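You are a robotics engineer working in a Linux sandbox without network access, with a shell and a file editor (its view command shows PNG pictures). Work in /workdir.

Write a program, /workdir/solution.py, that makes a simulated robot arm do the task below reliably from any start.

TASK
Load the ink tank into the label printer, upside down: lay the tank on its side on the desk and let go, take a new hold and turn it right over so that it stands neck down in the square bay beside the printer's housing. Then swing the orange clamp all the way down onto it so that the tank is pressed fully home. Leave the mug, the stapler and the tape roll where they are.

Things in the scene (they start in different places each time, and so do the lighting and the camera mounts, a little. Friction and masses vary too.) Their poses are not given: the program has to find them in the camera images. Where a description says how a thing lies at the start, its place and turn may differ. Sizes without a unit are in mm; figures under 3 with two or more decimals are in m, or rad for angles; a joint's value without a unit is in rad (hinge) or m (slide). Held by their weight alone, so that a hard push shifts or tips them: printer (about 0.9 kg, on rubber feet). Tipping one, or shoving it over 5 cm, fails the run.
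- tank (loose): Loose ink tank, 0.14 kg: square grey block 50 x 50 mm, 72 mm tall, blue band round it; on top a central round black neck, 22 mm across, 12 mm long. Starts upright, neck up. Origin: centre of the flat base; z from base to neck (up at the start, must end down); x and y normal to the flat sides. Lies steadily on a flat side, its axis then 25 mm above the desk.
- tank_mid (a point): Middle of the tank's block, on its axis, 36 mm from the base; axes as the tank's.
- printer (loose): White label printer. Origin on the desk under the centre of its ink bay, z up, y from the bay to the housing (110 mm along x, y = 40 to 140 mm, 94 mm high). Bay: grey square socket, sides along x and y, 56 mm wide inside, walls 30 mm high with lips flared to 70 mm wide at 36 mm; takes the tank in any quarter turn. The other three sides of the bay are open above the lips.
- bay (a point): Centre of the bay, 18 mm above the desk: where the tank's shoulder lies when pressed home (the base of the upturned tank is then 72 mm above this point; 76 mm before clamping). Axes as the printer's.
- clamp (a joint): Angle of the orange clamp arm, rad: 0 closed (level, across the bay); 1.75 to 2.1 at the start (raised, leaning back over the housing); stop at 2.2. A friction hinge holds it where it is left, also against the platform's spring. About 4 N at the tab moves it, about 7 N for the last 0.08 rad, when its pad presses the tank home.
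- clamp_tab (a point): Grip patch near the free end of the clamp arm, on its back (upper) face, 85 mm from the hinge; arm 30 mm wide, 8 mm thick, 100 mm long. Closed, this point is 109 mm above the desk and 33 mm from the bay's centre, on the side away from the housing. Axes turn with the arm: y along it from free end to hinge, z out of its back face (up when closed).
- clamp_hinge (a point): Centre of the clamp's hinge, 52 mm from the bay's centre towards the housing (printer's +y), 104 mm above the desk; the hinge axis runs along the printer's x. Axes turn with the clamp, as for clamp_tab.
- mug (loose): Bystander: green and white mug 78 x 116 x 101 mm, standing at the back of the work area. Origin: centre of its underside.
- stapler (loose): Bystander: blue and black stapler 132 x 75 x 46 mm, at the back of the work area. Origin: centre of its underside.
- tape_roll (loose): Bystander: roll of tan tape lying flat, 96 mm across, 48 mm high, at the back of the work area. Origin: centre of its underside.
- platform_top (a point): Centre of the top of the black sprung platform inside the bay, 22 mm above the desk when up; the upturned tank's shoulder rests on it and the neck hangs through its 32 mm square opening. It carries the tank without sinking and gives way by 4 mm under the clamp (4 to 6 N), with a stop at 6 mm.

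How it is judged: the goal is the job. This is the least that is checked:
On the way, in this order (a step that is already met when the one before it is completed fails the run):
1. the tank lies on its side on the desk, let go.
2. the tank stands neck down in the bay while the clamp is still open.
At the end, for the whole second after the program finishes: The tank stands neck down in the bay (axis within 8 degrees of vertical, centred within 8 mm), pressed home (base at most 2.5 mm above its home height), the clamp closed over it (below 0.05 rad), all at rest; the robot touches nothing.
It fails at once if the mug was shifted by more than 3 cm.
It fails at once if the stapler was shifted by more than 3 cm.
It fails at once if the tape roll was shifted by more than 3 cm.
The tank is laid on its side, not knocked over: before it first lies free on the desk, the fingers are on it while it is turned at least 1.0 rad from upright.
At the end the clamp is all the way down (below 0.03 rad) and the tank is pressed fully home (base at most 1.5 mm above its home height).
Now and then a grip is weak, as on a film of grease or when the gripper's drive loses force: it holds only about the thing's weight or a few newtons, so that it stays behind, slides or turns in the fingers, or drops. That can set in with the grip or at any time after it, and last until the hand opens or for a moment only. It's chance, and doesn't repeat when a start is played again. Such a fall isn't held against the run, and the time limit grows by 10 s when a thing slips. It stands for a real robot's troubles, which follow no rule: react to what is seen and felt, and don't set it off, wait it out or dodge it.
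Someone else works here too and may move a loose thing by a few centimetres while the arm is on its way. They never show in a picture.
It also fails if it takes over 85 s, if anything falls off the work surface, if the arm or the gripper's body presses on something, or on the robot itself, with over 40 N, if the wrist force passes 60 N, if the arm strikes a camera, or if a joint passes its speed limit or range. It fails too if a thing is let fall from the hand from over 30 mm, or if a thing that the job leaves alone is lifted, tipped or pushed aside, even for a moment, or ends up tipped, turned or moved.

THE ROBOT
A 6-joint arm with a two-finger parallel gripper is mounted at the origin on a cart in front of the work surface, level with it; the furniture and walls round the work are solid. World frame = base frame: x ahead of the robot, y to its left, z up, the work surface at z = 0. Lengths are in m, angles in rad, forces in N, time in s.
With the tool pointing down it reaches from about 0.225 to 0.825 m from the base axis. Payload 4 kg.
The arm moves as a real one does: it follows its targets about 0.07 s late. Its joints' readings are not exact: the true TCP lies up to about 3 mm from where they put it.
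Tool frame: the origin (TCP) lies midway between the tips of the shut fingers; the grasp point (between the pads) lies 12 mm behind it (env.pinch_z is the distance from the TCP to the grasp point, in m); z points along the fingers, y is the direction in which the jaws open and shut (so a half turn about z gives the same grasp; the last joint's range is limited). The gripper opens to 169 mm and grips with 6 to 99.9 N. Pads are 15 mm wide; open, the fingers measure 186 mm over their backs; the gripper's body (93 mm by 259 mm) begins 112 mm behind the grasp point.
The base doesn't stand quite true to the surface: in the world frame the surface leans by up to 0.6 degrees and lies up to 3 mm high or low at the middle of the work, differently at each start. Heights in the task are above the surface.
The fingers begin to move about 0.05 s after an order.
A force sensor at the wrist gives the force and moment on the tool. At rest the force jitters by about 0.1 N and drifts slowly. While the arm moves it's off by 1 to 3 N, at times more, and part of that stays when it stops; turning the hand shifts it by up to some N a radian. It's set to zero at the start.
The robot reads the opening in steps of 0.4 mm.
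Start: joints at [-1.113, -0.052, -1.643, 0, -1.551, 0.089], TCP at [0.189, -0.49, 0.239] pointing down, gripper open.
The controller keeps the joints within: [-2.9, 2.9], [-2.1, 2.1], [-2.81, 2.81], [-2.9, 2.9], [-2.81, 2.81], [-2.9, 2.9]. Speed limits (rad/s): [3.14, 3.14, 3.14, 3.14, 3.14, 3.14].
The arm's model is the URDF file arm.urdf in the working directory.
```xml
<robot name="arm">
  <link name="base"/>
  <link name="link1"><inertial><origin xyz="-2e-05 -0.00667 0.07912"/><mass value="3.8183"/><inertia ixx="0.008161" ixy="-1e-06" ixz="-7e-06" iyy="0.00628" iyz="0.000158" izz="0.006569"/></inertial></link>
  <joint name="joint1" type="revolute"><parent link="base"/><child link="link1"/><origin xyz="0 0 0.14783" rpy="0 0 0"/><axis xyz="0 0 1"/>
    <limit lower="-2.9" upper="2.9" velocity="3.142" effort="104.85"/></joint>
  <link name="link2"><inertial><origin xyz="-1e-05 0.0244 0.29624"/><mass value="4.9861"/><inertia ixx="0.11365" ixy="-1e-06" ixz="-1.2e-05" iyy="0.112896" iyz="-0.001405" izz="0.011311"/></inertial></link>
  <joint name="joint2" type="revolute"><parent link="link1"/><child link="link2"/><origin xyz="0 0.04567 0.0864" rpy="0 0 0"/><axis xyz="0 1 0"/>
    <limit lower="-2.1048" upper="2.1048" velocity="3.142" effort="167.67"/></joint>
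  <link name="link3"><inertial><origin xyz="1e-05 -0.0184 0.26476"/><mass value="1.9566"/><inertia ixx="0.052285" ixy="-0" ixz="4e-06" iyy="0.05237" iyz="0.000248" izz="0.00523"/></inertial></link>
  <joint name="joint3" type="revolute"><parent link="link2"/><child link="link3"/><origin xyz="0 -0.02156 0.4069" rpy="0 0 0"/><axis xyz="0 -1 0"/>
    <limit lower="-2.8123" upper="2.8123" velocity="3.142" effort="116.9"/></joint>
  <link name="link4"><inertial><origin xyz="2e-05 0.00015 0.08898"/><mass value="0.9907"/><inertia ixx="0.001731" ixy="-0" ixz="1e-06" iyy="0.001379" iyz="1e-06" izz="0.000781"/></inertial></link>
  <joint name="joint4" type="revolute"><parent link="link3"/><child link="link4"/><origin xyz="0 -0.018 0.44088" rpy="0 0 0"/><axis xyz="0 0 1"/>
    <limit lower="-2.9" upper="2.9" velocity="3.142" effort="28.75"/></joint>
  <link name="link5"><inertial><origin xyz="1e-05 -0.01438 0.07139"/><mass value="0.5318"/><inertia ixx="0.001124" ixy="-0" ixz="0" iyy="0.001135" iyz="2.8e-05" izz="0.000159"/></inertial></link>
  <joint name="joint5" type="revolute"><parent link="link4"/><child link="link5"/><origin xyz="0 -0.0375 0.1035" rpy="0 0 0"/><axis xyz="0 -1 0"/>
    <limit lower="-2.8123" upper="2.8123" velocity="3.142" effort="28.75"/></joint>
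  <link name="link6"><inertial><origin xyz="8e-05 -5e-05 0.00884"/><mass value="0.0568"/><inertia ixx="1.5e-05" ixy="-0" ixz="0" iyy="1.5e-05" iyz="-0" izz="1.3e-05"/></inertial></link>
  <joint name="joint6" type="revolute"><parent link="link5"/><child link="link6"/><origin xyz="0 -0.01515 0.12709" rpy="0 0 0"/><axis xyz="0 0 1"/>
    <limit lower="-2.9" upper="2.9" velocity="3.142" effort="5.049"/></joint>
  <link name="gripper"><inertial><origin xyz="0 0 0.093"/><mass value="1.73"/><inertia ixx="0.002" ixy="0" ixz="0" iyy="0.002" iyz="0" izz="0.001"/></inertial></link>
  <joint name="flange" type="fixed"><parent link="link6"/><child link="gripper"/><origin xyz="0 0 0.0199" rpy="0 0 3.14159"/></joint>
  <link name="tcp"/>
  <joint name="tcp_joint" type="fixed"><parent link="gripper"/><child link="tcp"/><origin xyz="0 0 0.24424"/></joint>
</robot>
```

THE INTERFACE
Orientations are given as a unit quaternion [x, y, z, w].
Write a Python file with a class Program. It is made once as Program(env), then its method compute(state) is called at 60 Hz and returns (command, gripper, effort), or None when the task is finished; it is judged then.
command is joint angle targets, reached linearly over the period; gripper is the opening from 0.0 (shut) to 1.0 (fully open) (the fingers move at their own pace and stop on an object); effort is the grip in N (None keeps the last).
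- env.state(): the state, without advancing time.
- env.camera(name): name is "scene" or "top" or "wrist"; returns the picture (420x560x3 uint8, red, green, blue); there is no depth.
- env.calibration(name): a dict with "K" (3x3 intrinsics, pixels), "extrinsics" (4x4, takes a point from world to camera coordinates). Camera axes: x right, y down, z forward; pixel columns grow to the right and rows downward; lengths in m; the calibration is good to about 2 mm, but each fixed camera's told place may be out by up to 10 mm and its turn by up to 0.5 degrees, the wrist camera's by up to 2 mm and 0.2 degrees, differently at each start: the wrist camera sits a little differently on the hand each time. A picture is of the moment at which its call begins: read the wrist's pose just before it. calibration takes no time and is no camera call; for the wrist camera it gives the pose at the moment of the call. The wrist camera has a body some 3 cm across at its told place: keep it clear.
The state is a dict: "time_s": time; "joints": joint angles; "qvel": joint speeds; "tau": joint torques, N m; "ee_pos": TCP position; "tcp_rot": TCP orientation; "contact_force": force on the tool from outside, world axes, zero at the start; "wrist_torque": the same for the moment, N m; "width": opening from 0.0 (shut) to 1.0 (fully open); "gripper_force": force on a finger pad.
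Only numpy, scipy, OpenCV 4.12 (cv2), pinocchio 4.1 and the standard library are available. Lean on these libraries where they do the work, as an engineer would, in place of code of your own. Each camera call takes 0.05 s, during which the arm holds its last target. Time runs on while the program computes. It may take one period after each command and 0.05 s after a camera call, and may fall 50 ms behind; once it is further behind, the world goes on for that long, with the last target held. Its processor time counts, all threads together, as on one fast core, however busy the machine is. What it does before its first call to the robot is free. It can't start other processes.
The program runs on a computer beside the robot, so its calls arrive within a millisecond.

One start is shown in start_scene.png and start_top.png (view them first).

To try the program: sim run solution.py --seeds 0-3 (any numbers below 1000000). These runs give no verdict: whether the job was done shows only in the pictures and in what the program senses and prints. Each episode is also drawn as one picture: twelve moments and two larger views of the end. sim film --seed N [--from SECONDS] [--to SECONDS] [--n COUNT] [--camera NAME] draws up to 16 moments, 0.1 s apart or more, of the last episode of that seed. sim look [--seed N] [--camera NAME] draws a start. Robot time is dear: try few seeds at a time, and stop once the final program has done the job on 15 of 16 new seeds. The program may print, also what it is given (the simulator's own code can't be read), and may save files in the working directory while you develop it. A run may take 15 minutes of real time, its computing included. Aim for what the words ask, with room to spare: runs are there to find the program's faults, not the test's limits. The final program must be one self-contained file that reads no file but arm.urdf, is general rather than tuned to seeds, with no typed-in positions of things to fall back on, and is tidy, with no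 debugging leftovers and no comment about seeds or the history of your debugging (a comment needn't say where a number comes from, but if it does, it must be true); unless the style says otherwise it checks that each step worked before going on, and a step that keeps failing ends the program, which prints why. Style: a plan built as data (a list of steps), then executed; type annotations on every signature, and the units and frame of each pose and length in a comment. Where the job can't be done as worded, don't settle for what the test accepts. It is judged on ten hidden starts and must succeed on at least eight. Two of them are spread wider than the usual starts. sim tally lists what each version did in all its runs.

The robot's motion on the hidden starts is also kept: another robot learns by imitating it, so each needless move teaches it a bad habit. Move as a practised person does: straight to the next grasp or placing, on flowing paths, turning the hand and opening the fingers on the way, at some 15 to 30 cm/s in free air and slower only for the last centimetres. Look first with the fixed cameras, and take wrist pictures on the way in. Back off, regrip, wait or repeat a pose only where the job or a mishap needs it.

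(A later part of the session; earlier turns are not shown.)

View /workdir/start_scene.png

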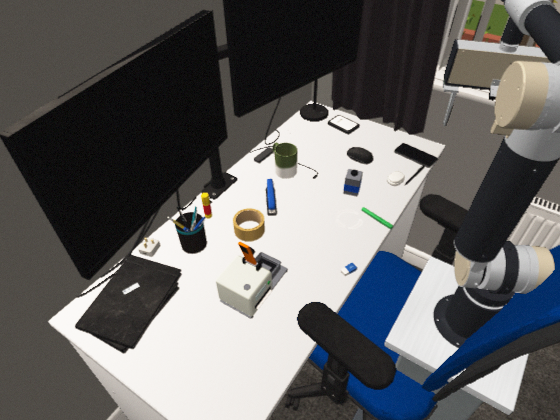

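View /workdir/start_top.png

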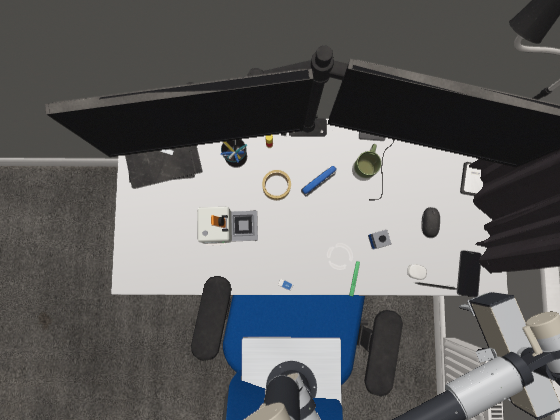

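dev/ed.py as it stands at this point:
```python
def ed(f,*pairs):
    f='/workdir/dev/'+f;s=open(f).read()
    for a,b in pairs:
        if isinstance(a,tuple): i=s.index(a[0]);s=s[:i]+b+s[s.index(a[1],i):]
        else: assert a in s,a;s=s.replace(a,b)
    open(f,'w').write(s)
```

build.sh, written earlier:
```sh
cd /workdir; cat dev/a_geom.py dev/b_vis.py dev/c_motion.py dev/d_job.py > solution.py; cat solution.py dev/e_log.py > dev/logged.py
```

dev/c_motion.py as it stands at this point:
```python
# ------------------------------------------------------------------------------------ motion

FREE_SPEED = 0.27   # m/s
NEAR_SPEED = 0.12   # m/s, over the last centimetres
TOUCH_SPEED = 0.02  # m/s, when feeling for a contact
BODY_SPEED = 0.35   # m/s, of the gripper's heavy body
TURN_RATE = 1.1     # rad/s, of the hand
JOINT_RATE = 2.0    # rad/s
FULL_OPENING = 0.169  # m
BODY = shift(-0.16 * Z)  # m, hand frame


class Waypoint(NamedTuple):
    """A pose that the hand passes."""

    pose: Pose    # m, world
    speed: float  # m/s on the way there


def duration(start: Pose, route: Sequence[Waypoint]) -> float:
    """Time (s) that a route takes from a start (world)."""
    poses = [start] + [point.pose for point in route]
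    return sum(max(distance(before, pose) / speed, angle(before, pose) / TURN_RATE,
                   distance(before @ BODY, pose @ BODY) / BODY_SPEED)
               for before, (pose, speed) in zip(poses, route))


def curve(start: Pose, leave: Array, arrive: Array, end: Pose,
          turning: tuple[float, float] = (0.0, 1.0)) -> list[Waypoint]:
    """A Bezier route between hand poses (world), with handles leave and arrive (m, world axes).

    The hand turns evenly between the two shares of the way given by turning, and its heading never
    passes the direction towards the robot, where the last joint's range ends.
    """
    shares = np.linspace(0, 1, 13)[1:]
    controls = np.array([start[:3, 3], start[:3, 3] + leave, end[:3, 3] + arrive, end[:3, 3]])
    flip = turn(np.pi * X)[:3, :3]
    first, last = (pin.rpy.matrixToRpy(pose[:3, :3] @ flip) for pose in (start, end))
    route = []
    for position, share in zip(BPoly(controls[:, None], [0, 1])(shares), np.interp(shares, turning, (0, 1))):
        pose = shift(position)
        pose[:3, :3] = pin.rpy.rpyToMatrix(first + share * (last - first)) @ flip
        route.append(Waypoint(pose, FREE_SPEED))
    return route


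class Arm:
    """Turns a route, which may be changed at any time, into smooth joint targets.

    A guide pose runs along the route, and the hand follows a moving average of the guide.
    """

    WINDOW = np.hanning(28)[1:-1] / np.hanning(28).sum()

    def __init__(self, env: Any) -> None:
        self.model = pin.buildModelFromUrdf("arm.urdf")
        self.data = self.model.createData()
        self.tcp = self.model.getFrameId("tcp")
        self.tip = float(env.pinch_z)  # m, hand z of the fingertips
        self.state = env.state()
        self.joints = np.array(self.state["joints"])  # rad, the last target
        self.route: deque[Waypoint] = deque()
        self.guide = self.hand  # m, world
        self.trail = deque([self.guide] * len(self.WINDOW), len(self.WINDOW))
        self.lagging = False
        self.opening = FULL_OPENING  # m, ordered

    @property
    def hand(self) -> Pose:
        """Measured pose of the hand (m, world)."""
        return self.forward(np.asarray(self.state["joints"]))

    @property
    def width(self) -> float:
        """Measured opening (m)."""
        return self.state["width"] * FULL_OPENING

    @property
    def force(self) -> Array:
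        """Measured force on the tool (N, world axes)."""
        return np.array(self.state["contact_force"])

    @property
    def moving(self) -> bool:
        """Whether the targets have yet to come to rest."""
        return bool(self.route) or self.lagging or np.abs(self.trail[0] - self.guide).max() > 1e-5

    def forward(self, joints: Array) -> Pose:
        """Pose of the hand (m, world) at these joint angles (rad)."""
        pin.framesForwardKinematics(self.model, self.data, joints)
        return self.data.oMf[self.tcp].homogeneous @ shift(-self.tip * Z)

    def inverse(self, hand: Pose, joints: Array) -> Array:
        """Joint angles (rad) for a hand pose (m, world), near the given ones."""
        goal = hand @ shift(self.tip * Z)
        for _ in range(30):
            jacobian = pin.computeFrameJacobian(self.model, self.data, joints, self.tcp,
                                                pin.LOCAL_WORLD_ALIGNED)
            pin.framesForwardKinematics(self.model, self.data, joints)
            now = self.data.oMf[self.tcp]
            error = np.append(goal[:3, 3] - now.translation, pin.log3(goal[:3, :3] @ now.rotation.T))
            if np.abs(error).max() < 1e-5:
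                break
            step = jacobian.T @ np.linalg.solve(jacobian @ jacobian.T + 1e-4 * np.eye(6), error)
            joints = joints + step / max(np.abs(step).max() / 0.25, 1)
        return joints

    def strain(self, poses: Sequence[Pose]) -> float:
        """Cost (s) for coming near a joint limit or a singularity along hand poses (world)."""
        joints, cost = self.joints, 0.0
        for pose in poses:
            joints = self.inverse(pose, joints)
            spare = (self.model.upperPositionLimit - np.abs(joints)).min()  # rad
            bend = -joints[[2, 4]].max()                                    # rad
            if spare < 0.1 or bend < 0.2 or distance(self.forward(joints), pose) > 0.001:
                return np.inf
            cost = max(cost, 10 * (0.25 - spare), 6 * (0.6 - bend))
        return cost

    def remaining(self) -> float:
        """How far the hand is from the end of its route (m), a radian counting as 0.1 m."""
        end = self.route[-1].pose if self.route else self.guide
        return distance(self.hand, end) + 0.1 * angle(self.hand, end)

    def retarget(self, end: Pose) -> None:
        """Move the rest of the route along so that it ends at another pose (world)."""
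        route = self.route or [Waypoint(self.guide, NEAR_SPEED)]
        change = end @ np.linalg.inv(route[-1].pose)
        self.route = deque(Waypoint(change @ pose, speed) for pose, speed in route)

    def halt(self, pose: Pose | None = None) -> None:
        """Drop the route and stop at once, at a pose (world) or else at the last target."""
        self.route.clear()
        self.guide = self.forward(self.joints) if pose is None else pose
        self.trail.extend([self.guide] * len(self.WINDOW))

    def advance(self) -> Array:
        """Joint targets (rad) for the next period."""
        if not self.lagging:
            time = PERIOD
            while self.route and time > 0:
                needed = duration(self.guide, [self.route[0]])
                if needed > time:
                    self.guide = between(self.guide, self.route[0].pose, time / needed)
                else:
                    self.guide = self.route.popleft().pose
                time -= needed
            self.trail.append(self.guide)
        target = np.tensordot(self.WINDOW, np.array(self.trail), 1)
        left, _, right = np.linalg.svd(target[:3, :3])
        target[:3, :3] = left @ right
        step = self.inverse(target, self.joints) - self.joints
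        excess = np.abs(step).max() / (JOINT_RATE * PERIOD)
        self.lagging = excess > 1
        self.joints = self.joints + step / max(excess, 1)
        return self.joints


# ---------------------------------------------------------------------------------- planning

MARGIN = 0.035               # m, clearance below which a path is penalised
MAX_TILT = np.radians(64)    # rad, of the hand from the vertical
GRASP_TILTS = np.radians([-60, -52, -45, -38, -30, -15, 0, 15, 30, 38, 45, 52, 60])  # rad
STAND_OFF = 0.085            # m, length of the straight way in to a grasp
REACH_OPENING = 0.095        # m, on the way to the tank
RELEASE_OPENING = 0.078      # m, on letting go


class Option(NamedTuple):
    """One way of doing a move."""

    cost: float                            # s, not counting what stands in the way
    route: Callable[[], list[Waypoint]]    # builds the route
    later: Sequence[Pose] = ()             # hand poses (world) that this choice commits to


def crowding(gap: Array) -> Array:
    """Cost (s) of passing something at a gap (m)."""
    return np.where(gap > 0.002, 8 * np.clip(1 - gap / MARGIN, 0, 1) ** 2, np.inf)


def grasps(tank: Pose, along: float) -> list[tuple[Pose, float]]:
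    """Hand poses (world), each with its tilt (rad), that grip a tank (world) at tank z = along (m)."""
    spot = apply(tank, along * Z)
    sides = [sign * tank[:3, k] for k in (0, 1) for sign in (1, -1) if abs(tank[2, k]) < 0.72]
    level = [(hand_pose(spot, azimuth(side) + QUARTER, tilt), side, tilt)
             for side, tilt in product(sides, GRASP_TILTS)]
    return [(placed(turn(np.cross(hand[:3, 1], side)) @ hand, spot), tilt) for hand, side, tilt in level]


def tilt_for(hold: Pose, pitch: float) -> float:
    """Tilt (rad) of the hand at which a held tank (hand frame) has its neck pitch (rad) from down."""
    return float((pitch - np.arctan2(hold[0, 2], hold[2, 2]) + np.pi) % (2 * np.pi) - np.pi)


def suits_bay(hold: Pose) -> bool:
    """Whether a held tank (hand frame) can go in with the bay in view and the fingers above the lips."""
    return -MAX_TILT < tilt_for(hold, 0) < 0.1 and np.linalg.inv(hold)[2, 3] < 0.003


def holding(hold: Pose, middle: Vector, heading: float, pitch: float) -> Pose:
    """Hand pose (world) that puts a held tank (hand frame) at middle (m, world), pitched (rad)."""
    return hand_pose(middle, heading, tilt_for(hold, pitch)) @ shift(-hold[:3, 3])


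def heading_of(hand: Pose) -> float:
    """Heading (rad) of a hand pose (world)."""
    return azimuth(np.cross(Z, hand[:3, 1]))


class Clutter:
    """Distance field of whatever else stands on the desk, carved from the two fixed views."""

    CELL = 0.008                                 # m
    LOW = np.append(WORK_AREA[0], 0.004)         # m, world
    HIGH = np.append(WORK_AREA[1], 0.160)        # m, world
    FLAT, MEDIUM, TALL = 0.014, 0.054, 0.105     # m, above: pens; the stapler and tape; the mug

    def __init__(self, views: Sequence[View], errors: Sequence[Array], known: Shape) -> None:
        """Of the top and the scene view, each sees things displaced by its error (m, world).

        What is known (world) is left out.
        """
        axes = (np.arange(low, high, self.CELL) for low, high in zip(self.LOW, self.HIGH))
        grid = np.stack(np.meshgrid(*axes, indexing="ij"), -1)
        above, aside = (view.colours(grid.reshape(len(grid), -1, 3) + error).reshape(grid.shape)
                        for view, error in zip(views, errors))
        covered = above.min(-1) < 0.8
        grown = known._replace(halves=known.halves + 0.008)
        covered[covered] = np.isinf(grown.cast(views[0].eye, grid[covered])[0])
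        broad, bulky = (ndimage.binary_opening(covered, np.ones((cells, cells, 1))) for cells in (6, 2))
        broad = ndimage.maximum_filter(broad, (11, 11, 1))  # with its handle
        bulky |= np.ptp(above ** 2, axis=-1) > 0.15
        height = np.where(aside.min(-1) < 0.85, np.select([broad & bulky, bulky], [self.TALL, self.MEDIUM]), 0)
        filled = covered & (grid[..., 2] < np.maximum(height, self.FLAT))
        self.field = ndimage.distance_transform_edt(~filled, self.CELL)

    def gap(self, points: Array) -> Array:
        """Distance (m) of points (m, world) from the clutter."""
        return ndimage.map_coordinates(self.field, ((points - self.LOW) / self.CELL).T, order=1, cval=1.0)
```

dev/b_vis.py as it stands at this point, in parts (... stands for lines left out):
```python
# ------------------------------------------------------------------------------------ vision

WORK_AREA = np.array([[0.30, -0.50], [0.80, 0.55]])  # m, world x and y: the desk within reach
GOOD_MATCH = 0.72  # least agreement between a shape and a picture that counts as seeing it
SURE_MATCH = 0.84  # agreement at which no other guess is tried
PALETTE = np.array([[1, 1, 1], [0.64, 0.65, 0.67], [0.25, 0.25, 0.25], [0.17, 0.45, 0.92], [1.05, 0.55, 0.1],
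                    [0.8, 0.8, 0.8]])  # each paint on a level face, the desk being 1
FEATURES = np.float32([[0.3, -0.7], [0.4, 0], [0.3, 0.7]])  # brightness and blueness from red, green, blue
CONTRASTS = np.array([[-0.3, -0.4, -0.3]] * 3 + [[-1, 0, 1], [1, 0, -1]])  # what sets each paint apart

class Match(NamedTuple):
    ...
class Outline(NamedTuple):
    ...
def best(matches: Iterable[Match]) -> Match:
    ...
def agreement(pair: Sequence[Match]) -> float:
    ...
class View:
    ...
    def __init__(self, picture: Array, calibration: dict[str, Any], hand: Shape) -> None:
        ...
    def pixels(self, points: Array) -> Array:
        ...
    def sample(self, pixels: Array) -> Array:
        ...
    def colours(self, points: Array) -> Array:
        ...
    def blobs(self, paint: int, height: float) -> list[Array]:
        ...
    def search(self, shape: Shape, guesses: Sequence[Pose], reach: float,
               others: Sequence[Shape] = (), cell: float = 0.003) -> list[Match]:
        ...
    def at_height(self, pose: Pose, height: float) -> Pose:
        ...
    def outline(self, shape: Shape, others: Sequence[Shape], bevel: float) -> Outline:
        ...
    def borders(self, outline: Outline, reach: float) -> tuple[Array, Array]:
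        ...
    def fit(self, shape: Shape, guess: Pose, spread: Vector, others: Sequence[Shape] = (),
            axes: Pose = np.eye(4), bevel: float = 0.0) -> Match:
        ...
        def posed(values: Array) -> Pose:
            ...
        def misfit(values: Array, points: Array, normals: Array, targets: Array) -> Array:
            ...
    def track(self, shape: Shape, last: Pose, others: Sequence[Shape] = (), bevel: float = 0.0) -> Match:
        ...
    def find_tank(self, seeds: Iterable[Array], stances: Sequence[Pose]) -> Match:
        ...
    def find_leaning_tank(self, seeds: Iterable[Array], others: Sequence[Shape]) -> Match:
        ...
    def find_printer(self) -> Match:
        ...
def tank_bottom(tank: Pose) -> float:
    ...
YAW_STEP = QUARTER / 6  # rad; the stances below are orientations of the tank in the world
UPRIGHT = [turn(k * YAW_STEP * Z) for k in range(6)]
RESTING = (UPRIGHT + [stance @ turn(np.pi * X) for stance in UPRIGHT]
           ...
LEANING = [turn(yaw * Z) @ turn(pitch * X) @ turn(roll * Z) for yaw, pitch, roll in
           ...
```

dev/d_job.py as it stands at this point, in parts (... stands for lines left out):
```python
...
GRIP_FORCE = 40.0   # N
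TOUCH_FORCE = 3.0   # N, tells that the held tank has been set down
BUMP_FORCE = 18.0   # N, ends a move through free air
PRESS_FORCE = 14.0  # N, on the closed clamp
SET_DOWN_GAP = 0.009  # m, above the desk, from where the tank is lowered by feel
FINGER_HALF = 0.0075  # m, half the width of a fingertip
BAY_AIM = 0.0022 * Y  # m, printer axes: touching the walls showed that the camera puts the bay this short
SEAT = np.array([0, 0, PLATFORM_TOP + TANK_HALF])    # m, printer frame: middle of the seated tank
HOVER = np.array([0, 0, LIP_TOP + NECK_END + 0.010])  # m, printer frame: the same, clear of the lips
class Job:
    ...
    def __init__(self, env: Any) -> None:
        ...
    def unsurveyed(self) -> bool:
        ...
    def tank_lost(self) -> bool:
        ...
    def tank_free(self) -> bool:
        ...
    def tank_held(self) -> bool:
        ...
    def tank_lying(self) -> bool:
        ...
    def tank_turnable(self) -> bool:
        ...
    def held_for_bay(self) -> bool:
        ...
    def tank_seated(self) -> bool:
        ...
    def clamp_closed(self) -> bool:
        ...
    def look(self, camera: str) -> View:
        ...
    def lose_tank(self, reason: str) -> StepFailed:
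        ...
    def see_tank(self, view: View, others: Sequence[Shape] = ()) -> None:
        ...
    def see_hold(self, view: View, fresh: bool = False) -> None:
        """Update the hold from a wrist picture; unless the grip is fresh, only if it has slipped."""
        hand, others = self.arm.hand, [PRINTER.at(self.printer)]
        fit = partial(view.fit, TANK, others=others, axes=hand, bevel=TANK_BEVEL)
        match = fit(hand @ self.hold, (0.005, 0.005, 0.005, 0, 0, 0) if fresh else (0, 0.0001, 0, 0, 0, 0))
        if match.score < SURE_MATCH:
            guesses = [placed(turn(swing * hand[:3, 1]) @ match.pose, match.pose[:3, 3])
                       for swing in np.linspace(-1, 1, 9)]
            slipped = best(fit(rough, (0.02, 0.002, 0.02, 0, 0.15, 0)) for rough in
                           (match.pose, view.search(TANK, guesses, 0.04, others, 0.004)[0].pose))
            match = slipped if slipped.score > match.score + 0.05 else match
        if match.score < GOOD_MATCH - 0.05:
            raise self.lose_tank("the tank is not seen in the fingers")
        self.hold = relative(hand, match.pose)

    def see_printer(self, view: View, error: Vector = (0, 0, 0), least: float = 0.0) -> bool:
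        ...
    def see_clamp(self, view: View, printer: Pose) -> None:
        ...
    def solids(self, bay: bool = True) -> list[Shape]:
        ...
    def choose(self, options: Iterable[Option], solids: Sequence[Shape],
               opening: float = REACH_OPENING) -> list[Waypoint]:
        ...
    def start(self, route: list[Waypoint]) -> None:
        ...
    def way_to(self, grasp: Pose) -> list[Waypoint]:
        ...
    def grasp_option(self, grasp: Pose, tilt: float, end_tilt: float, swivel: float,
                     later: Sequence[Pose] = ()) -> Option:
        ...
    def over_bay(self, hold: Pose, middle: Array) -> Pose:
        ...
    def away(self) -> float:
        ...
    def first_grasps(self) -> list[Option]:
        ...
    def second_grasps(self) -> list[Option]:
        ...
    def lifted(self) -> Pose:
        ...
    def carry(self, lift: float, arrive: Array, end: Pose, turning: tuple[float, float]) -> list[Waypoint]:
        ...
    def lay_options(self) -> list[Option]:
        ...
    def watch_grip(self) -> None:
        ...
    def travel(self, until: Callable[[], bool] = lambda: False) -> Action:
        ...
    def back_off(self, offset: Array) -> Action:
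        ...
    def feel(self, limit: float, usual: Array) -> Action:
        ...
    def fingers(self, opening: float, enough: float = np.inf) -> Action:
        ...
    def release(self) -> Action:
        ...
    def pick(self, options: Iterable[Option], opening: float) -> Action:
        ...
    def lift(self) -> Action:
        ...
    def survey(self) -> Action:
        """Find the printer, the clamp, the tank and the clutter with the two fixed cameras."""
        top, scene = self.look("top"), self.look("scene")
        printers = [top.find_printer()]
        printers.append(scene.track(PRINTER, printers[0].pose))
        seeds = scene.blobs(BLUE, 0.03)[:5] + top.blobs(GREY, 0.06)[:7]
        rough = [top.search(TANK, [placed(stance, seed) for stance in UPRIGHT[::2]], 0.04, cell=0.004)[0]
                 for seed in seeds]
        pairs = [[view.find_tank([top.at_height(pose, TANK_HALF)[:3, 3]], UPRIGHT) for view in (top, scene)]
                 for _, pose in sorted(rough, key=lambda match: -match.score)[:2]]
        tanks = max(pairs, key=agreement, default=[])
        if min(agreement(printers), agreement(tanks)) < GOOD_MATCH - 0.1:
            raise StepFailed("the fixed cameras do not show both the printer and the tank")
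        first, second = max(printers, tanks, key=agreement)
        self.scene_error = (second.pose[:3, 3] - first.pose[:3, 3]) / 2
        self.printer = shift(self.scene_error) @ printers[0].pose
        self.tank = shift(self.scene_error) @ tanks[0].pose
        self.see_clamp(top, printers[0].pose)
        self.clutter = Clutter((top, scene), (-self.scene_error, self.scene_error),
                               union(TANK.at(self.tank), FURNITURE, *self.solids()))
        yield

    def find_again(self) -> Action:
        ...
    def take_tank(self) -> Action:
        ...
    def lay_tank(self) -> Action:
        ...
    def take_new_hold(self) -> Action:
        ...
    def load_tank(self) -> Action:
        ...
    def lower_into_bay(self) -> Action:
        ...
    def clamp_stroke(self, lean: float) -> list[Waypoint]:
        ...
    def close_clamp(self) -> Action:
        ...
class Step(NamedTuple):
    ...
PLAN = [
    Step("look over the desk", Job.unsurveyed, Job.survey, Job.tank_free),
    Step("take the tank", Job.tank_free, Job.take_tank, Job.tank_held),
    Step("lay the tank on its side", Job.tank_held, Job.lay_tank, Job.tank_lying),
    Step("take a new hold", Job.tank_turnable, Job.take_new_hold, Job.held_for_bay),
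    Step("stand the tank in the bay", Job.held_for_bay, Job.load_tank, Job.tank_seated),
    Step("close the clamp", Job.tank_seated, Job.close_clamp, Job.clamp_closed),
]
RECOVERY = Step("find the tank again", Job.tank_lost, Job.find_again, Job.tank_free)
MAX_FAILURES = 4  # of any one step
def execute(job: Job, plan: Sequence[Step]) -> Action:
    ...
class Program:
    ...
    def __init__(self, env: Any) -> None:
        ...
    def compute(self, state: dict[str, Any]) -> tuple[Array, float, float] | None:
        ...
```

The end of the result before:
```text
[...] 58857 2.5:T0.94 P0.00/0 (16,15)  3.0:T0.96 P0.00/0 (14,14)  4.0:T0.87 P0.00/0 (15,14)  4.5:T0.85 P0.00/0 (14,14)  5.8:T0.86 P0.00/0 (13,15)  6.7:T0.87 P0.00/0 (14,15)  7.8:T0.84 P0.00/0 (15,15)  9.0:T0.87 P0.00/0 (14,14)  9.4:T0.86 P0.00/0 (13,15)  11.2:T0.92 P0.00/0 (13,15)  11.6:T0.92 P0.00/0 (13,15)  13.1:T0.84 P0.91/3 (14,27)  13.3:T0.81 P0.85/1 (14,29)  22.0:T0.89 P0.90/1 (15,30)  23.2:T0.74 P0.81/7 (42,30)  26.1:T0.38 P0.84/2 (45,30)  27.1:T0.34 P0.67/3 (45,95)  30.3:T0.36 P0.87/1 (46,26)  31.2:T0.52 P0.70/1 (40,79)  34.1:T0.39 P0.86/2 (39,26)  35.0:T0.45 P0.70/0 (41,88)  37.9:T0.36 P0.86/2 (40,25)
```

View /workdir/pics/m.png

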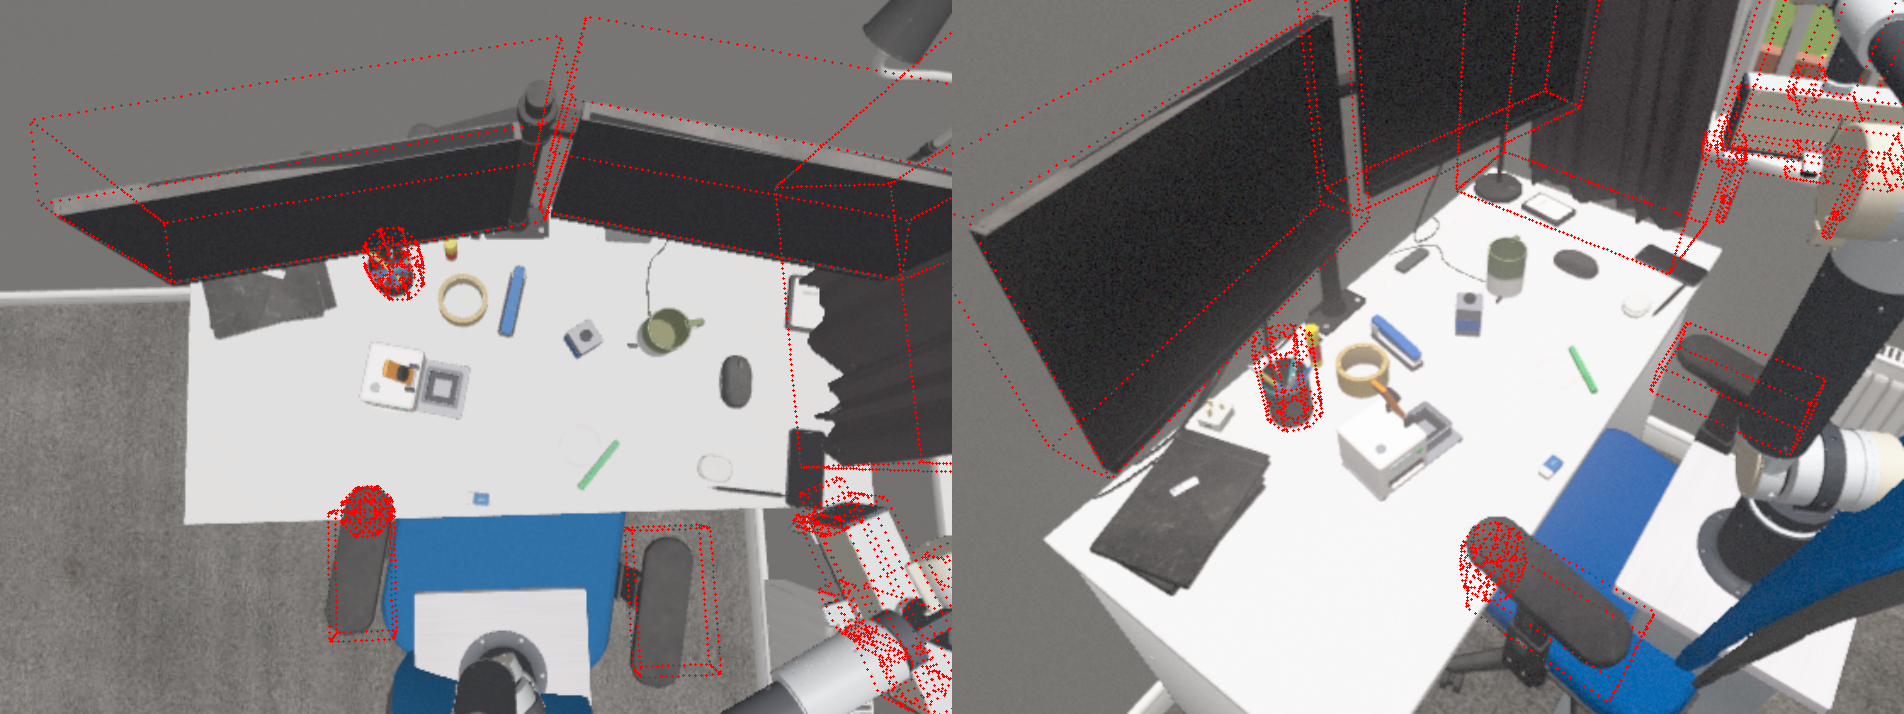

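```bash
cd /workdir/dev; python - <<'E'
from ed import ed
ed('c_motion.py',(("        broad, bulky =","        height ="),'''        broad, thick, slim = (ndimage.binary_opening(covered, np.ones((n, n, 1))) for n in (6, 3, 2))
        broad = ndimage.maximum_filter(broad, (11, 11, 1))  # the mug, as far as its handle reaches
        colour = np.ptp(above ** 2, axis=-1)
        bulky = thick | (colour > np.where(slim, 0.05, 0.15))  # not a cable
'''))
ed('b_vis.py',("GOOD_MATCH = 0.72","GOOD_MATCH = 0.68"))
ed('d_job.py',("< GOOD_MATCH - 0.1:","< GOOD_MATCH - 0.05:"))
E
cd ..; sh dev/build.sh; OMP_NUM_THREADS=1 python dev/dry.py 127 116 125 128 134 139| grep -v '^   '; sim run dev/logged.py --seeds 3,5,6,134
```

```text
127 P0.87 P0.76 0.95  0.97  0.95  0.97  1.85 | 601 -212 36.] h-12 t30 l0 c 16 f 71 p 0.299 3.0s | 480 -50 34.] h-98 t-60 l0 c 16 f 74 p 0.231 2.5s | 481 -46 25.] h-98 t38 l0 c 46 f 0.106 p 0.132 2.0s | 456 254 98.] h-78 t-52 l0 c 46 f 77 p 23 2.1s | 434 362 186.] h-78 t0 l0 c 1.000 f 0.122 p 25 1.6s
116 P0.83 P0.76 0.95  0.92  0.94  0.92  1.91 | 625 -180 36.] h-88 t30 l0 c 39 f 17 p 0.207 3.4s | 450 -140 34.] h-77 t-60 l0 c 30 f 23 p 0.207 1.9s | 449 -136 25.] h-77 t38 l0 c 64 f 0.144 p 0.113 2.0s | 463 147 98.] h-77 t-52 l0 c 64 f 0.111 p 23 2.1s | 437 259 182.] h-77 t0 l0 c 1.000 f 0.117 p 24 1.7s
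125 P0.86 P0.84 0.95  0.96  0.95  0.96  1.78 | 611 -172 36.] h-91 t30 l-0 c 58 f 22 p 0.302 3.3s | 480 40 34.] h-99 t-60 l0 c 32 f 31 p 0.177 1.9s | 481 44 25.] h-99 t38 l0 c 33 f 62 p 74 2.0s | 471 282 98.] h-99 t-52 l0 c 33 f 62 p 23 2.0s | 488 384 189.] h-99 t0 l0 c 1.000 f 78 p 26 1.6s
128 P0.85 P0.79 0.95  0.95  0.95  0.95  1.77 | 617 -225 36.] h-6 t60 l0 c 24 f 82 p 0.136 3.5s | 480 -230 34.] h-73 t-30 l0 c 24 f 86 p 0.136 3.3s | 479 -226 25.] h-73 t38 l0 c 54 f 99 p 0.139 1.5s | 523 92 98.] h-93 t-52 l0 c 54 f 99 p 23 2.1s | 528 195 190.] h-93 t0 l0 c 1.000 f 66 p 26 1.6s
134 P0.88 P0.79 0.96  0.96  0.47  0.35  1.85 | 609 -249 36.] h-22 t30 l0 c 23 f 68 p 0.329 3.0s | 450 -80 34.] h-82 t-60 l0 c 18 f 68 p 0.283 2.2s | 449 -76 25.] h-82 t60 l0 c 11 f 79 p 0.104 2.3s | 572 272 98.] h-82 t-30 l0 c 11 f 18 p 24 2.1s | 553 380 188.] h-82 t0 l-21 c 1.000 f 27 p 21 1.5s
139 P0.89 P0.79 0.94  0.95  0.48  0.37  2.06 | 579 -284 36.] h31 t30 l0 c 37 f 59 p 0.289 2.9s | 510 -110 34.] h-102 t-60 l0 c 22 f 22 p 0.155 3.2s | 511 -106 25.] h-102 t38 l0 c 42 f 0.104 p 72 2.0s | 408 119 98.] h-102 t-52 l0 c 42 f 88 p 23 2.0s | 435 243 173.] h-102 t0 l0 c 1.000 f 0.108 p 22 1.7s
seed 3: ran (26.52 s, 0.68 s of it while the program computed)
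  peaks (forces smoothed over 0.04 s; joint_speed as a share of its limit): {'wrist_N': 13.99, 'joint_speed': 0.59}; upsets: ['tank was moved 25 mm at 1.7 s']
  printed:
      2.37 Could not take the tank: the tank has been moved.
     13.10 Could not stand the tank in the bay: the tank has slipped in the fingers.
     25.23 The tank is loaded and the clamp is closed.
    data/r_49531 weak grip None
seed 5: ran (41.5 s, 1.32 s of it while the program computed)
  peaks (forces smoothed over 0.04 s; joint_speed as a share of its limit): {'wrist_N': 12.91, 'joint_speed': 0.63}
  printed:
     10.60 Could not stand the tank in the bay: the tank has slipped in the fingers.
     11.28 Could not lay the tank on its side: the tank is not where it was.
     21.48 Could not stand the tank in the bay: the tank has slipped in the fingers.
     22.82 Could not lay the tank on its side: the tank is not seen in the fingers.
     28.32 Could not stand the tank in the bay: the tank has slipped in the fingers.
     40.20 The tank is loaded and the clamp is closed.
    data/r_43350 weak grip [29.0333 29.1333]
seed 6: ran (29.87 s, 0.87 s of it while the program computed)
  peaks (forces smoothed over 0.04 s; joint_speed as a share of its limit): {'wrist_N': 6.25, 'joint_speed': 0.57}
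  printed:
     11.88 Could not stand the tank in the bay: the tank has slipped in the fingers.
     17.62 Could not stand the tank in the bay: the tank has slipped in the fingers.
     23.07 Could not stand the tank in the bay: the tank has slipped in the fingers.
     28.52 Could not stand the tank in the bay: the tank has slipped in the fingers.
     28.52 Giving up: this step has failed 4 times.
    data/r_6606 weak grip None
seed 134: ran (24.28 s, 0.75 s of it while the program computed)
  peaks (forces smoothed over 0.04 s; joint_speed as a share of its limit): {'wrist_N': 12.8, 'joint_speed': 0.53}; upsets: ['tank was moved 31 mm at 2.9 s']
  printed:
      9.27 Could not take a new hold: no safe way was found.
     22.98 The tank is loaded and the clamp is closed.
    data/r_79342 weak grip [11.2333 11.3667]
seed 3 drawn, picture: /workdir/pics/film_12_3.png
seed 5 drawn, picture: /workdir/pics/film_12_5.png
seed 6 drawn, picture: /workdir/pics/film_12_6.png
seed 134 drawn, picture: /workdir/pics/film_12_134.png
4 run
```

```bash
cd /workdir; sed -n 8,34p data/r_6606.txt; echo; sed -n 8,30p data/r_49531.txt; echo; sed -n '15,$p' data/r_43350.txt; echo;  sed -n '8,$p' data/r_79342.txt
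```

```text
  0.72 choose 8ms [ 428. -183.   36.] head 13 tilt 45 lean 0 gaps clutter 0.029 furn 0.049 prn 0.257
  2.37 track 12ms tank 0.97 [ 417.3 -180.3   37. ] rpy[ 0. -0. 12.] d=[-11.    2.6   0.9]
  2.83 track 12ms tank 0.96 [ 418.5 -180.    37.1] rpy[ 0.  -0.  11.7] d=[1.1 0.3 0.1]
  3.90 see_hold 12ms [0.92] [0.  1.4 0.6] g=135.0 F=40.0
  3.90 choose 4ms [481. -81.  34.] head -94 tilt -45 lean 0 gaps clutter 0.023 furn 0.043 prn 0.158
  4.30 see_hold 8ms [0.92] [0.  1.4 0.6] g=135.0 F=40.0
  6.80 see_hold 8ms [0.93] [0.  1.4 0.6] g=135.0 F=40.0
  7.37 halt 0ms [481.4 -81.1  29. ] rpy[179.9  45.  -93.7] F=[-0.1 -0.6  2.9]
  7.57 track 12ms tank 0.97 [480.6 -80.   27.7] rpy[-98.9  89.9 166.7] d=[ 0.5  0.6 -0.9]
  7.62 track 28ms printer 0.91 [605.2 132.4  -0. ] rpy[ 0.   0.  -3.5] d=[0.9 2.1 0. ]
  7.62 choose 3ms [481. -76.  28.] head -94 tilt 38 lean 0 gaps clutter 0.052 furn 0.126 prn 0.078
  8.62 track 13ms tank 0.95 [481.5 -82.   27.5] rpy[-98.9  89.9 166.8] d=[ 0.9 -2.  -0.1]
  9.77 see_hold 5ms [0.91] [5.5 1.2 3.8] g=52.1 F=39.9
  9.77 choose 0ms [599. 131. 101.] head -94 tilt -52 lean 0 gaps clutter 0.051 furn 0.033 prn 0.023
 10.12 see_hold 8ms [0.92] [5.5 1.2 3.8] g=52.1 F=39.9
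 11.18 track 24ms printer 0.90 [605.2 132.4  -0. ] rpy[ 0.   0.  -3.7] d=[0.9 2.2 0. ]
 11.63 see_hold 8ms [0.86] [5.5 1.2 3.8] g=52.1 F=39.9
 11.63 track 24ms printer 0.89 [588.2 129.4  -0.2] rpy[ 0.   0.  -3.3] d=[-9.6  1.2 -0.2]
 11.88 see_hold 48ms [0.69, 0.7, 0.85] [ 8.5  0.6 18.3] g=67.6 F=39.9
 11.88 track 28ms printer 0.86 [588.5 128.1   1.2] rpy[ 0.   0.  -3.6] d=[ 0.3 -1.3  1.4]
 11.88 halt 0ms [595.9 120.8 102.1] rpy[179.9  51.7 -93.6] F=[ 2.6 -0.8 -1.3]
 11.88 >>> Could not stand the tank in the bay: the tank has slipped in the fingers.
 11.97 choose 32ms [542. -95.  48.] head -94 tilt 22 lean 0 gaps clutter 0.057 furn 0.033 prn 0.026
 12.35 see_hold 46ms [0.8, 0.81, 0.81] [ 8.5  0.6 18.3] g=67.6 F=39.9
 13.72 see_hold 46ms [0.65, 0.92, 0.92] [5.6 1.2 3.7] g=52.1 F=39.9
 14.62 halt 0ms [ 541.4 -103.5   26.8] rpy[180.  -38.  -93.6] F=[-0.6 -0.5  2.1]
 14.82 track 11ms tank 0.96 [ 540.2 -110.1   27.9] rpy[ 49.9  90.  -42.6] d=[0.3 0.  0.6]

  0.68 choose 12ms [ 547. -264.   36.] head 16 tilt 30 lean 0 gaps clutter 0.030 furn 0.070 prn 0.212
  2.37 track 12ms tank 0.96 [ 528.9 -239.2   31.9] rpy[ 0.  -0.  18.7] d=[-18.5  25.1  -4.1]
  2.37 halt 0ms [ 475.7 -294.9  167.6] rpy[179.9 -26.9   8. ] F=[1.9 0.4 0.2]
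  2.37 >>> Could not take the tank: the tank has been moved.
  2.37 choose 0ms [ 529. -239.   32.] head -71 tilt 45 lean 0 gaps clutter 0.031 furn 0.133 prn 0.098
  4.02 track 16ms tank 0.97 [ 530.6 -241.8   30.8] rpy[ 0.  -0.  18.3] d=[ 1.7 -2.6 -1.1]
  4.97 track 12ms tank 0.97 [ 532.  -242.1   32.4] rpy[ 0.  -0.  18.2] d=[ 1.4 -0.3  1.6]
  5.98 see_hold 8ms [0.94] [-1.   0.9 -1.4] g=135.0 F=40.0
  5.98 choose 16ms [ 481. -170.   32.] head -87 tilt -45 lean -0 gaps clutter 0.029 furn 0.060 prn 0.099
  6.38 see_hold 10ms [0.95] [-1.   0.9 -1.4] g=135.0 F=40.0
  7.67 see_hold 8ms [0.96] [-1.   0.9 -1.4] g=135.0 F=40.0
  8.62 halt 0ms [ 481.7 -170.1   19.5] rpy[-179.8   45.   -87. ] F=[-0.2 -0.8  1.8]
  8.82 track 10ms tank 0.96 [ 481.1 -171.3   21.1] rpy[89.9 -0.3  2.7] d=[ 0.3 -0.9 -0.2]
  8.87 track 24ms printer 0.90 [521.6  77.4   0. ] rpy[ 0.  -0.   3.4] d=[-1.1 -0.1 -0. ]
  8.87 choose 4ms [ 481. -167.   21.] head -87 tilt 38 lean -0 gaps clutter 0.045 furn 0.157 prn 0.077
  9.85 track 12ms tank 0.92 [ 481.7 -173.    20.5] rpy[89.9 -0.3  2.5] d=[ 0.7 -1.7 -0.6]
 10.98 see_hold 12ms [0.94] [5.3 1.  3.5] g=52.2 F=40.0
 10.98 choose 2ms [522.  74. 100.] head -87 tilt -52 lean 0 gaps clutter 0.044 furn 0.103 prn 0.023
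 11.35 see_hold 8ms [0.95] [5.3 1.  3.5] g=52.2 F=40.0
 12.40 track 28ms printer 0.90 [521.6  77.5   0. ] rpy[ 0.  -0.   3.4] d=[-1.1 -0.1 -0. ]
 12.85 see_hold 8ms [0.93] [5.3 1.  3.5] g=52.2 F=40.0
 12.85 track 23ms printer 0.94 [515.5  73.7  -4.3] rpy[ 0.  -0.   2.8] d=[-5.4  2.3 -4.3]
 13.10 see_hold 48ms [0.7, 0.68, 0.83] [ 9.7  0.4 18.5] g=71.5 F=40.0

  6.33 halt 0ms [448.8 -21.6  29.3] rpy[ 179.8   44.9 -101.3] F=[-0.2 -0.5 -0.9]
  6.53 track 15ms tank 0.92 [450.1 -20.8  21. ] rpy[ 53.1 -89.8  26.8] d=[ 2.4 -0.5 -9. ]
  6.58 track 27ms printer 0.89 [443.5 237.8  -0.1] rpy[ 0.   0.  -5.6] d=[-2.5  1.1 -0. ]
  6.58 choose 4ms [451. -17.  21.] head -100 tilt 38 lean 0 gaps clutter 0.040 furn 0.086 prn 0.089
  7.60 track 12ms tank 0.81 [450.8 -24.5  21. ] rpy[ 53.1 -89.8  26.7] d=[ 0.7 -3.8 -0. ]
  8.72 see_hold 48ms [0.8, 0.8, 0.8] [6.2 1.6 2.4] g=52.3 F=40.0
  8.72 choose 2ms [445. 242. 100.] head -101 tilt -52 lean 0 gaps clutter 0.040 furn 0.067 prn 0.022
  9.07 see_hold 44ms [0.81, 0.8, 0.8] [6.2 1.6 2.4] g=52.3 F=40.0
 10.17 track 32ms printer 0.89 [443.5 237.9  -0.1] rpy[ 0.   0.  -5.7] d=[-2.5  1.1 -0. ]
 10.60 see_hold 48ms [0.62, 0.63, 0.77] [16.   1.3 11. ] g=80.2 F=40.0
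 10.60 track 28ms printer 0.88 [435.1 241.   -4.4] rpy[ 0.  0. -6.] d=[-7.2  2.4 -4.3]
 10.60 halt 0ms [442.6 194.4 106.7] rpy[-179.6   48.2 -100.7] F=[-1.  -0.7 -1.7]
 10.60 >>> Could not stand the tank in the bay: the tank has slipped in the fingers.
 10.65 choose 4ms [453.  27.  42.] head -96 tilt 10 lean 0 gaps clutter 0.051 furn 0.070 prn 0.048
 11.08 see_hold 53ms [0.69, 0.69, 0.76] [ 9.4  1.  18.3] g=69.6 F=40.0
 11.08 halt 0ms [441.9 200.3 115.8] rpy[ 179.3   47.  -101.8] F=[-0.6  0.7  0.3]
 11.28 track 4ms tank 0.00 [450.8 -24.5  21. ] rpy[ 53.1 -89.8  26.7] d=[0. 0. 0.]
 11.28 halt 0ms [443.2 194.8 122.7] rpy[-179.9   44.2 -100.6] F=[ 0.  -0.7 -0.2]
 11.28 >>> Could not lay the tank on its side: the tank is not where it was.
 11.30 choose 1ms [447. -44. 170.] head -101 tilt -13 lean 0 gaps clutter 0.159 furn 0.117 prn 0.097
 13.16 find_tank 344ms 0.85 [424.2 101.4  24.2] rpy[ 90.   -0.  162.7]
 13.16 choose 4ms [423.  98.  24.] head 73 tilt 38 lean 0 gaps clutter 0.029 furn 0.111 prn 0.079
 13.16 choose 4ms [423.  98.  24.] head 73 tilt 38 lean 0 gaps clutter 0.029 furn 0.111 prn 0.079
 15.99 track 16ms tank 0.94 [428.5 104.7  21. ] rpy[ 90.   -0.  162.3] d=[ 4.3  3.3 -3.2]
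 16.66 track 12ms tank 0.97 [428.  107.1  21.2] rpy[ 90.   -0.  162.1] d=[-0.5  2.4  0.3]
 17.62 see_hold 44ms [0.83, 0.83, 0.83] [3.2 1.6 2.9] g=52.0 F=40.0
 17.62 choose 0ms [437. 243.  94.] head -96 tilt -52 lean 0 gaps clutter 0.032 furn 0.058 prn 0.023
 17.98 see_hold 44ms [0.83, 0.83, 0.83] [3.2 1.6 2.9] g=52.0 F=40.0
 20.71 track 32ms printer 0.91 [445.  235.6  -4.4] rpy[ 0.   0.  -5.7] d=[ 6.2 -3.6  0. ]
 21.48 see_hold 44ms [0.73, 0.73, 0.79] [11.8  1.4 12.2] g=77.6 F=40.0
 21.48 track 23ms printer 0.85 [435.2 239.5  -3.3] rpy[ 0.   0.  -5.6] d=[ 0.1 -1.5  1.1]
 21.48 halt 0ms [433.1 202.9 100.8] rpy[-179.9   47.   -86.7] F=[ 1.  -1.9 -0.8]
 21.48 >>> Could not stand the tank in the bay: the tank has slipped in the fingers.
 21.48 choose 4ms [453.  24.  43.] head -96 tilt 12 lean 0 gaps clutter 0.052 furn 0.062 prn 0.055
 21.86 see_hold 44ms [0.76, 0.74, 0.77] [11.8  1.4 12.2] g=77.6 F=40.0
 22.82 halt 0ms [450.4  42.7  70.2] rpy[179.9  -5.9 -95.2] F=[ 0.1 -1.  -0.9]
 22.82 >>> Could not lay the tank on its side: the tank is not seen in the fingers.
 22.98 choose 2ms [450.  58. 169.] head -95 tilt 3 lean 0 gaps clutter 0.066 furn 0.139 prn 0.175
 24.20 find_tank 343ms 0.94 [456.2  48.2  24.6] rpy[90.   0.  -0.9]
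 24.20 choose 3ms [456.  52.  25.] head -91 tilt 38 lean -0 gaps clutter 0.052 furn 0.045 prn 0.048
 24.20 choose 8ms [456.  52.  25.] head -91 tilt 38 lean -0 gaps clutter 0.052 furn 0.045 prn 0.048
 24.75 track 12ms tank 0.93 [457.3  48.2  24.6] rpy[90.   0.  -0.4] d=[ 1. -0.  0.]
 25.28 track 11ms tank 0.95 [458.4  48.2  24.1] rpy[90.   0.  -0.7] d=[ 1.1 -0.  -0.5]
 26.23 see_hold 12ms [0.86] [1.3 1.6 2.5] g=52.0 F=40.0
 26.23 choose 0ms [437. 240.  93.] head -96 tilt -52 lean 0 gaps clutter 0.054 furn 0.045 prn 0.024
 26.58 see_hold 8ms [0.86] [1.3 1.6 2.5] g=52.0 F=40.0
 27.55 track 28ms printer 0.91 [444.6 236.2  -3.3] rpy[ 0.   0.  -5.7] d=[ 5.7 -1.5 -0. ]
 28.07 see_hold 44ms [0.82, 0.82, 0.82] [1.3 1.5 2.5] g=52.0 F=40.0
 28.07 track 20ms printer 0.98 [435.2 240.7  -4.3] rpy[ 0.   0.  -5.9] d=[-0.   1.2 -1. ]
 28.32 see_hold 44ms [0.61, 0.62, 0.68] [11.   1.3  9.8] g=78.8 F=40.0
 28.32 track 24ms printer 0.86 [435.4 240.3  -3.5] rpy[ 0.   0.  -5.9] d=[ 0.2 -0.3  0.9]
 28.32 halt 0ms [435.9 228.1  94.2] rpy[179.8  51.3 -95.8] F=[-0.2  0.9 -2.1]
 28.32 >>> Could not stand the tank in the bay: the tank has slipped in the fingers.
 28.38 choose 32ms [453.  -8.  41.] head -96 tilt 11 lean 0 gaps clutter 0.061 furn 0.062 prn 0.030
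 28.77 see_hold 44ms [0.74, 0.76, 0.72] [11.   1.3  9.8] g=78.8 F=40.0
 30.02 see_hold 52ms [0.48, 0.47, 0.8] [5.8 1.6 5.4] g=49.9 F=40.0
 31.35 halt 0ms [453.  -11.9  23.1] rpy[180.  -40.1 -95.8] F=[-0.5  0.1  2.9]
 31.55 track 12ms tank 0.84 [451.1 -19.3  23.7] rpy[90.   0.  -5.9] d=[0.5 0.2 0.9]
 31.60 track 28ms printer 0.90 [444.7 236.1  -3.5] rpy[ 0.   0.  -5.7] d=[ 5.6 -2.4 -0. ]
 31.60 choose 3ms [452. -15.  24.] head -96 tilt 45 lean 0 gaps clutter 0.035 furn 0.074 prn 0.053
 32.30 see_hold 8ms [0.9] [3.6 1.6 3.3] g=45.0 F=40.0
 32.30 choose 1ms [437. 243.  95.] head -96 tilt -45 lean 0 gaps clutter 0.035 furn 0.058 prn 0.023
 32.65 see_hold 8ms [0.89] [3.6 1.6 3.3] g=45.0 F=40.0
 33.73 track 28ms printer 0.91 [444.6 236.1  -3.5] rpy[ 0.   0.  -5.6] d=[ 5.5 -2.4 -0. ]
 34.17 see_hold 8ms [0.85] [3.6 1.6 3.3] g=45.0 F=40.0
 34.17 track 26ms printer 0.98 [435.2 240.2  -4.3] rpy[ 0.  0. -6.] d=[-0.1 -0.1 -0.8]
 34.40 see_hold 48ms [0.8, 0.77, 0.74] [3.6 1.5 3.3] g=45.0 F=40.0
 34.40 track 25ms printer 0.88 [435.5 240.4  -4. ] rpy[ 0.   0.  -5.9] d=[0.3 0.2 0.3]
 35.62 halt 0ms [437.4 242.7  60.1] rpy[179.9  45.  -96.1] F=[-0.9 -1.4  2.7]
 36.18 track 16ms tank 0.88 [436.6 241.1  55.8] rpy[-180.     0.2   -7. ] d=[ 0.8 -1.6  0.4]
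 36.18 choose 8ms [447. 349. 183.] head -96 tilt 0 lean 0 gaps clutter 1.000 furn 0.123 prn 0.025
 37.38 track 24ms printer 0.78 [437.9 235.6  -0.2] rpy[ 0.  0. -6.] d=[ 2.4 -4.8  3.8]
 39.45 halt 0ms [435.4 211.5 120.2] rpy[-179.9    0.1  -96.1] F=[-2.2  3.6 12.6]
 40.20 see_clamp 32ms [0.89] -0.065
 40.20 >>> The tank is loaded and the clamp is closed.

  0.81 choose 16ms [ 603. -252.   36.] head 69 tilt 30 lean 0 gaps clutter 0.039 furn 0.018 prn 0.442
  3.21 track 12ms tank 0.96 [ 581.2 -259.6   32.9] rpy[ 0.  -0.  68.3] d=[-21.3  -7.1  -3.1]
  3.71 track 12ms tank 0.97 [ 581.8 -259.7   29.3] rpy[ 0.  -0.  67.9] d=[ 0.6 -0.1 -3.6]
  4.78 see_hold 8ms [0.86] [-0.6  0.1  0.5] g=150.0 F=39.9
  4.83 choose 44ms [ 450. -111.   34.] head -102 tilt -60 lean 0 gaps clutter 0.029 furn 0.036 prn 0.317
  5.25 see_hold 6ms [0.87] [-0.6  0.1  0.5] g=150.0 F=39.9
  8.10 see_hold 8ms [0.92] [-0.6  0.1  0.5] g=150.0 F=39.9
  9.02 halt 0ms [ 449.9 -110.5   21. ] rpy[ 179.9   60.1 -102.5] F=[-0.3 -0.7  1.9]
  9.22 track 15ms tank 0.77 [ 450.4 -110.2   20.9] rpy[110.6  89.9   7.5] d=[ 0.5 -0.4 -0.4]
  9.27 track 27ms printer 0.90 [557.9 269.   -0.1] rpy[ 0. -0.  8.] d=[ 1.2 -3.3  0. ]
  9.27 choose 0ms none
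  9.27 halt 0ms [ 450.1 -110.3   20.8] rpy[-180.    60.1 -102.5] F=[0.2 0.2 0. ]
  9.27 >>> Could not take a new hold: no safe way was found.
  9.27 choose 2ms none
  9.27 choose 0ms [ 450. -110.   21.] head -103 tilt -0 lean -0 gaps clutter 0.054 furn 0.155 prn 0.295
  9.87 track 16ms tank 0.88 [ 450.9 -111.2   19.8] rpy[110.6  89.9   6.7] d=[ 0.5 -1.  -1.1]
 11.12 see_hold 12ms [0.93] [ 5.6 -1.1 -0.7] g=90.0 F=39.9
 11.12 choose 4ms [478.  15.  33.] head -82 tilt -0 lean 0 gaps clutter 0.053 furn 0.127 prn 0.183
 11.47 see_hold 47ms [0.77, 0.89, 0.89] [ 5.9 -0.6  4. ] g=90.2 F=40.0
 11.97 see_hold 8ms [0.89] [ 5.9 -0.6  4. ] g=90.2 F=40.0
 12.95 halt 0ms [478.6  15.7  24.6] rpy[180.    0.2 -82.4] F=[-0.4  0.4  2.1]
 13.15 track 12ms tank 0.89 [480.4  10.1  20.4] rpy[78.5 90.  -3.9] d=[ 0.5  0.1 -0.2]
 13.20 track 24ms printer 0.90 [557.9 269.   -0.1] rpy[ 0. -0.  8.] d=[ 1.2 -3.3  0. ]
 13.20 choose 4ms [480.  14.  20.] head -82 tilt 60 lean -0 gaps clutter 0.026 furn 0.033 prn 0.034
 13.85 track 16ms tank 0.87 [481.5   9.2  21.3] rpy[78.5 90.  -4.1] d=[ 1.1 -0.8  0.9]
 14.97 see_hold 8ms [0.96] [ 4.9 -0.4  2.5] g=30.1 F=40.0
 14.97 choose 4ms [562. 268.  99.] head -82 tilt -30 lean 0 gaps clutter 0.025 furn 0.023 prn 0.021
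 15.32 see_hold 7ms [0.96] [ 4.9 -0.4  2.5] g=30.1 F=40.0
 16.40 track 32ms printer 0.89 [557.8 269.   -0.1] rpy[ 0.  -0.   7.9] d=[ 1.2 -3.3  0. ]
 16.85 see_hold 7ms [0.89] [ 4.9 -0.5  2.5] g=30.1 F=40.0
 16.85 track 24ms printer 0.89 [569.7 265.8  -0.6] rpy[ 0.  -0.   8.1] d=[ 6.7  2.5 -0.6]
 17.10 see_hold 8ms [0.89] [ 4.9 -0.5  2.5] g=30.1 F=40.0
 17.10 track 27ms printer 0.92 [570.  268.4  -5.1] rpy[ 0. -0.  8.] d=[ 0.3  2.5 -4.4]
 18.38 halt 0ms [568.7 273.7  57.7] rpy[180.   30.1 -82. ] F=[-0.2 -1.1  1.6]
 18.97 track 15ms tank 0.95 [571.  269.3  54.6] rpy[-180.    -0.    96.5] d=[ 1.4 -1.5  1.5]
 18.97 choose 8ms [550. 378. 183.] head -82 tilt -0 lean -21 gaps clutter 1.000 furn 0.029 prn 0.021
 20.07 track 27ms printer 0.81 [572.6 265.3  -6.3] rpy[ 0.  -0.   8.1] d=[ 2.6 -3.1 -1.2]
 22.23 halt 0ms [573.2 240.4 119.5] rpy[-159.2    0.   -81.9] F=[-3.7  1.3 12.7]
 22.98 see_clamp 28ms [0.77] -0.029
 22.98 >>> The tank is loaded and the clamp is closed.
```

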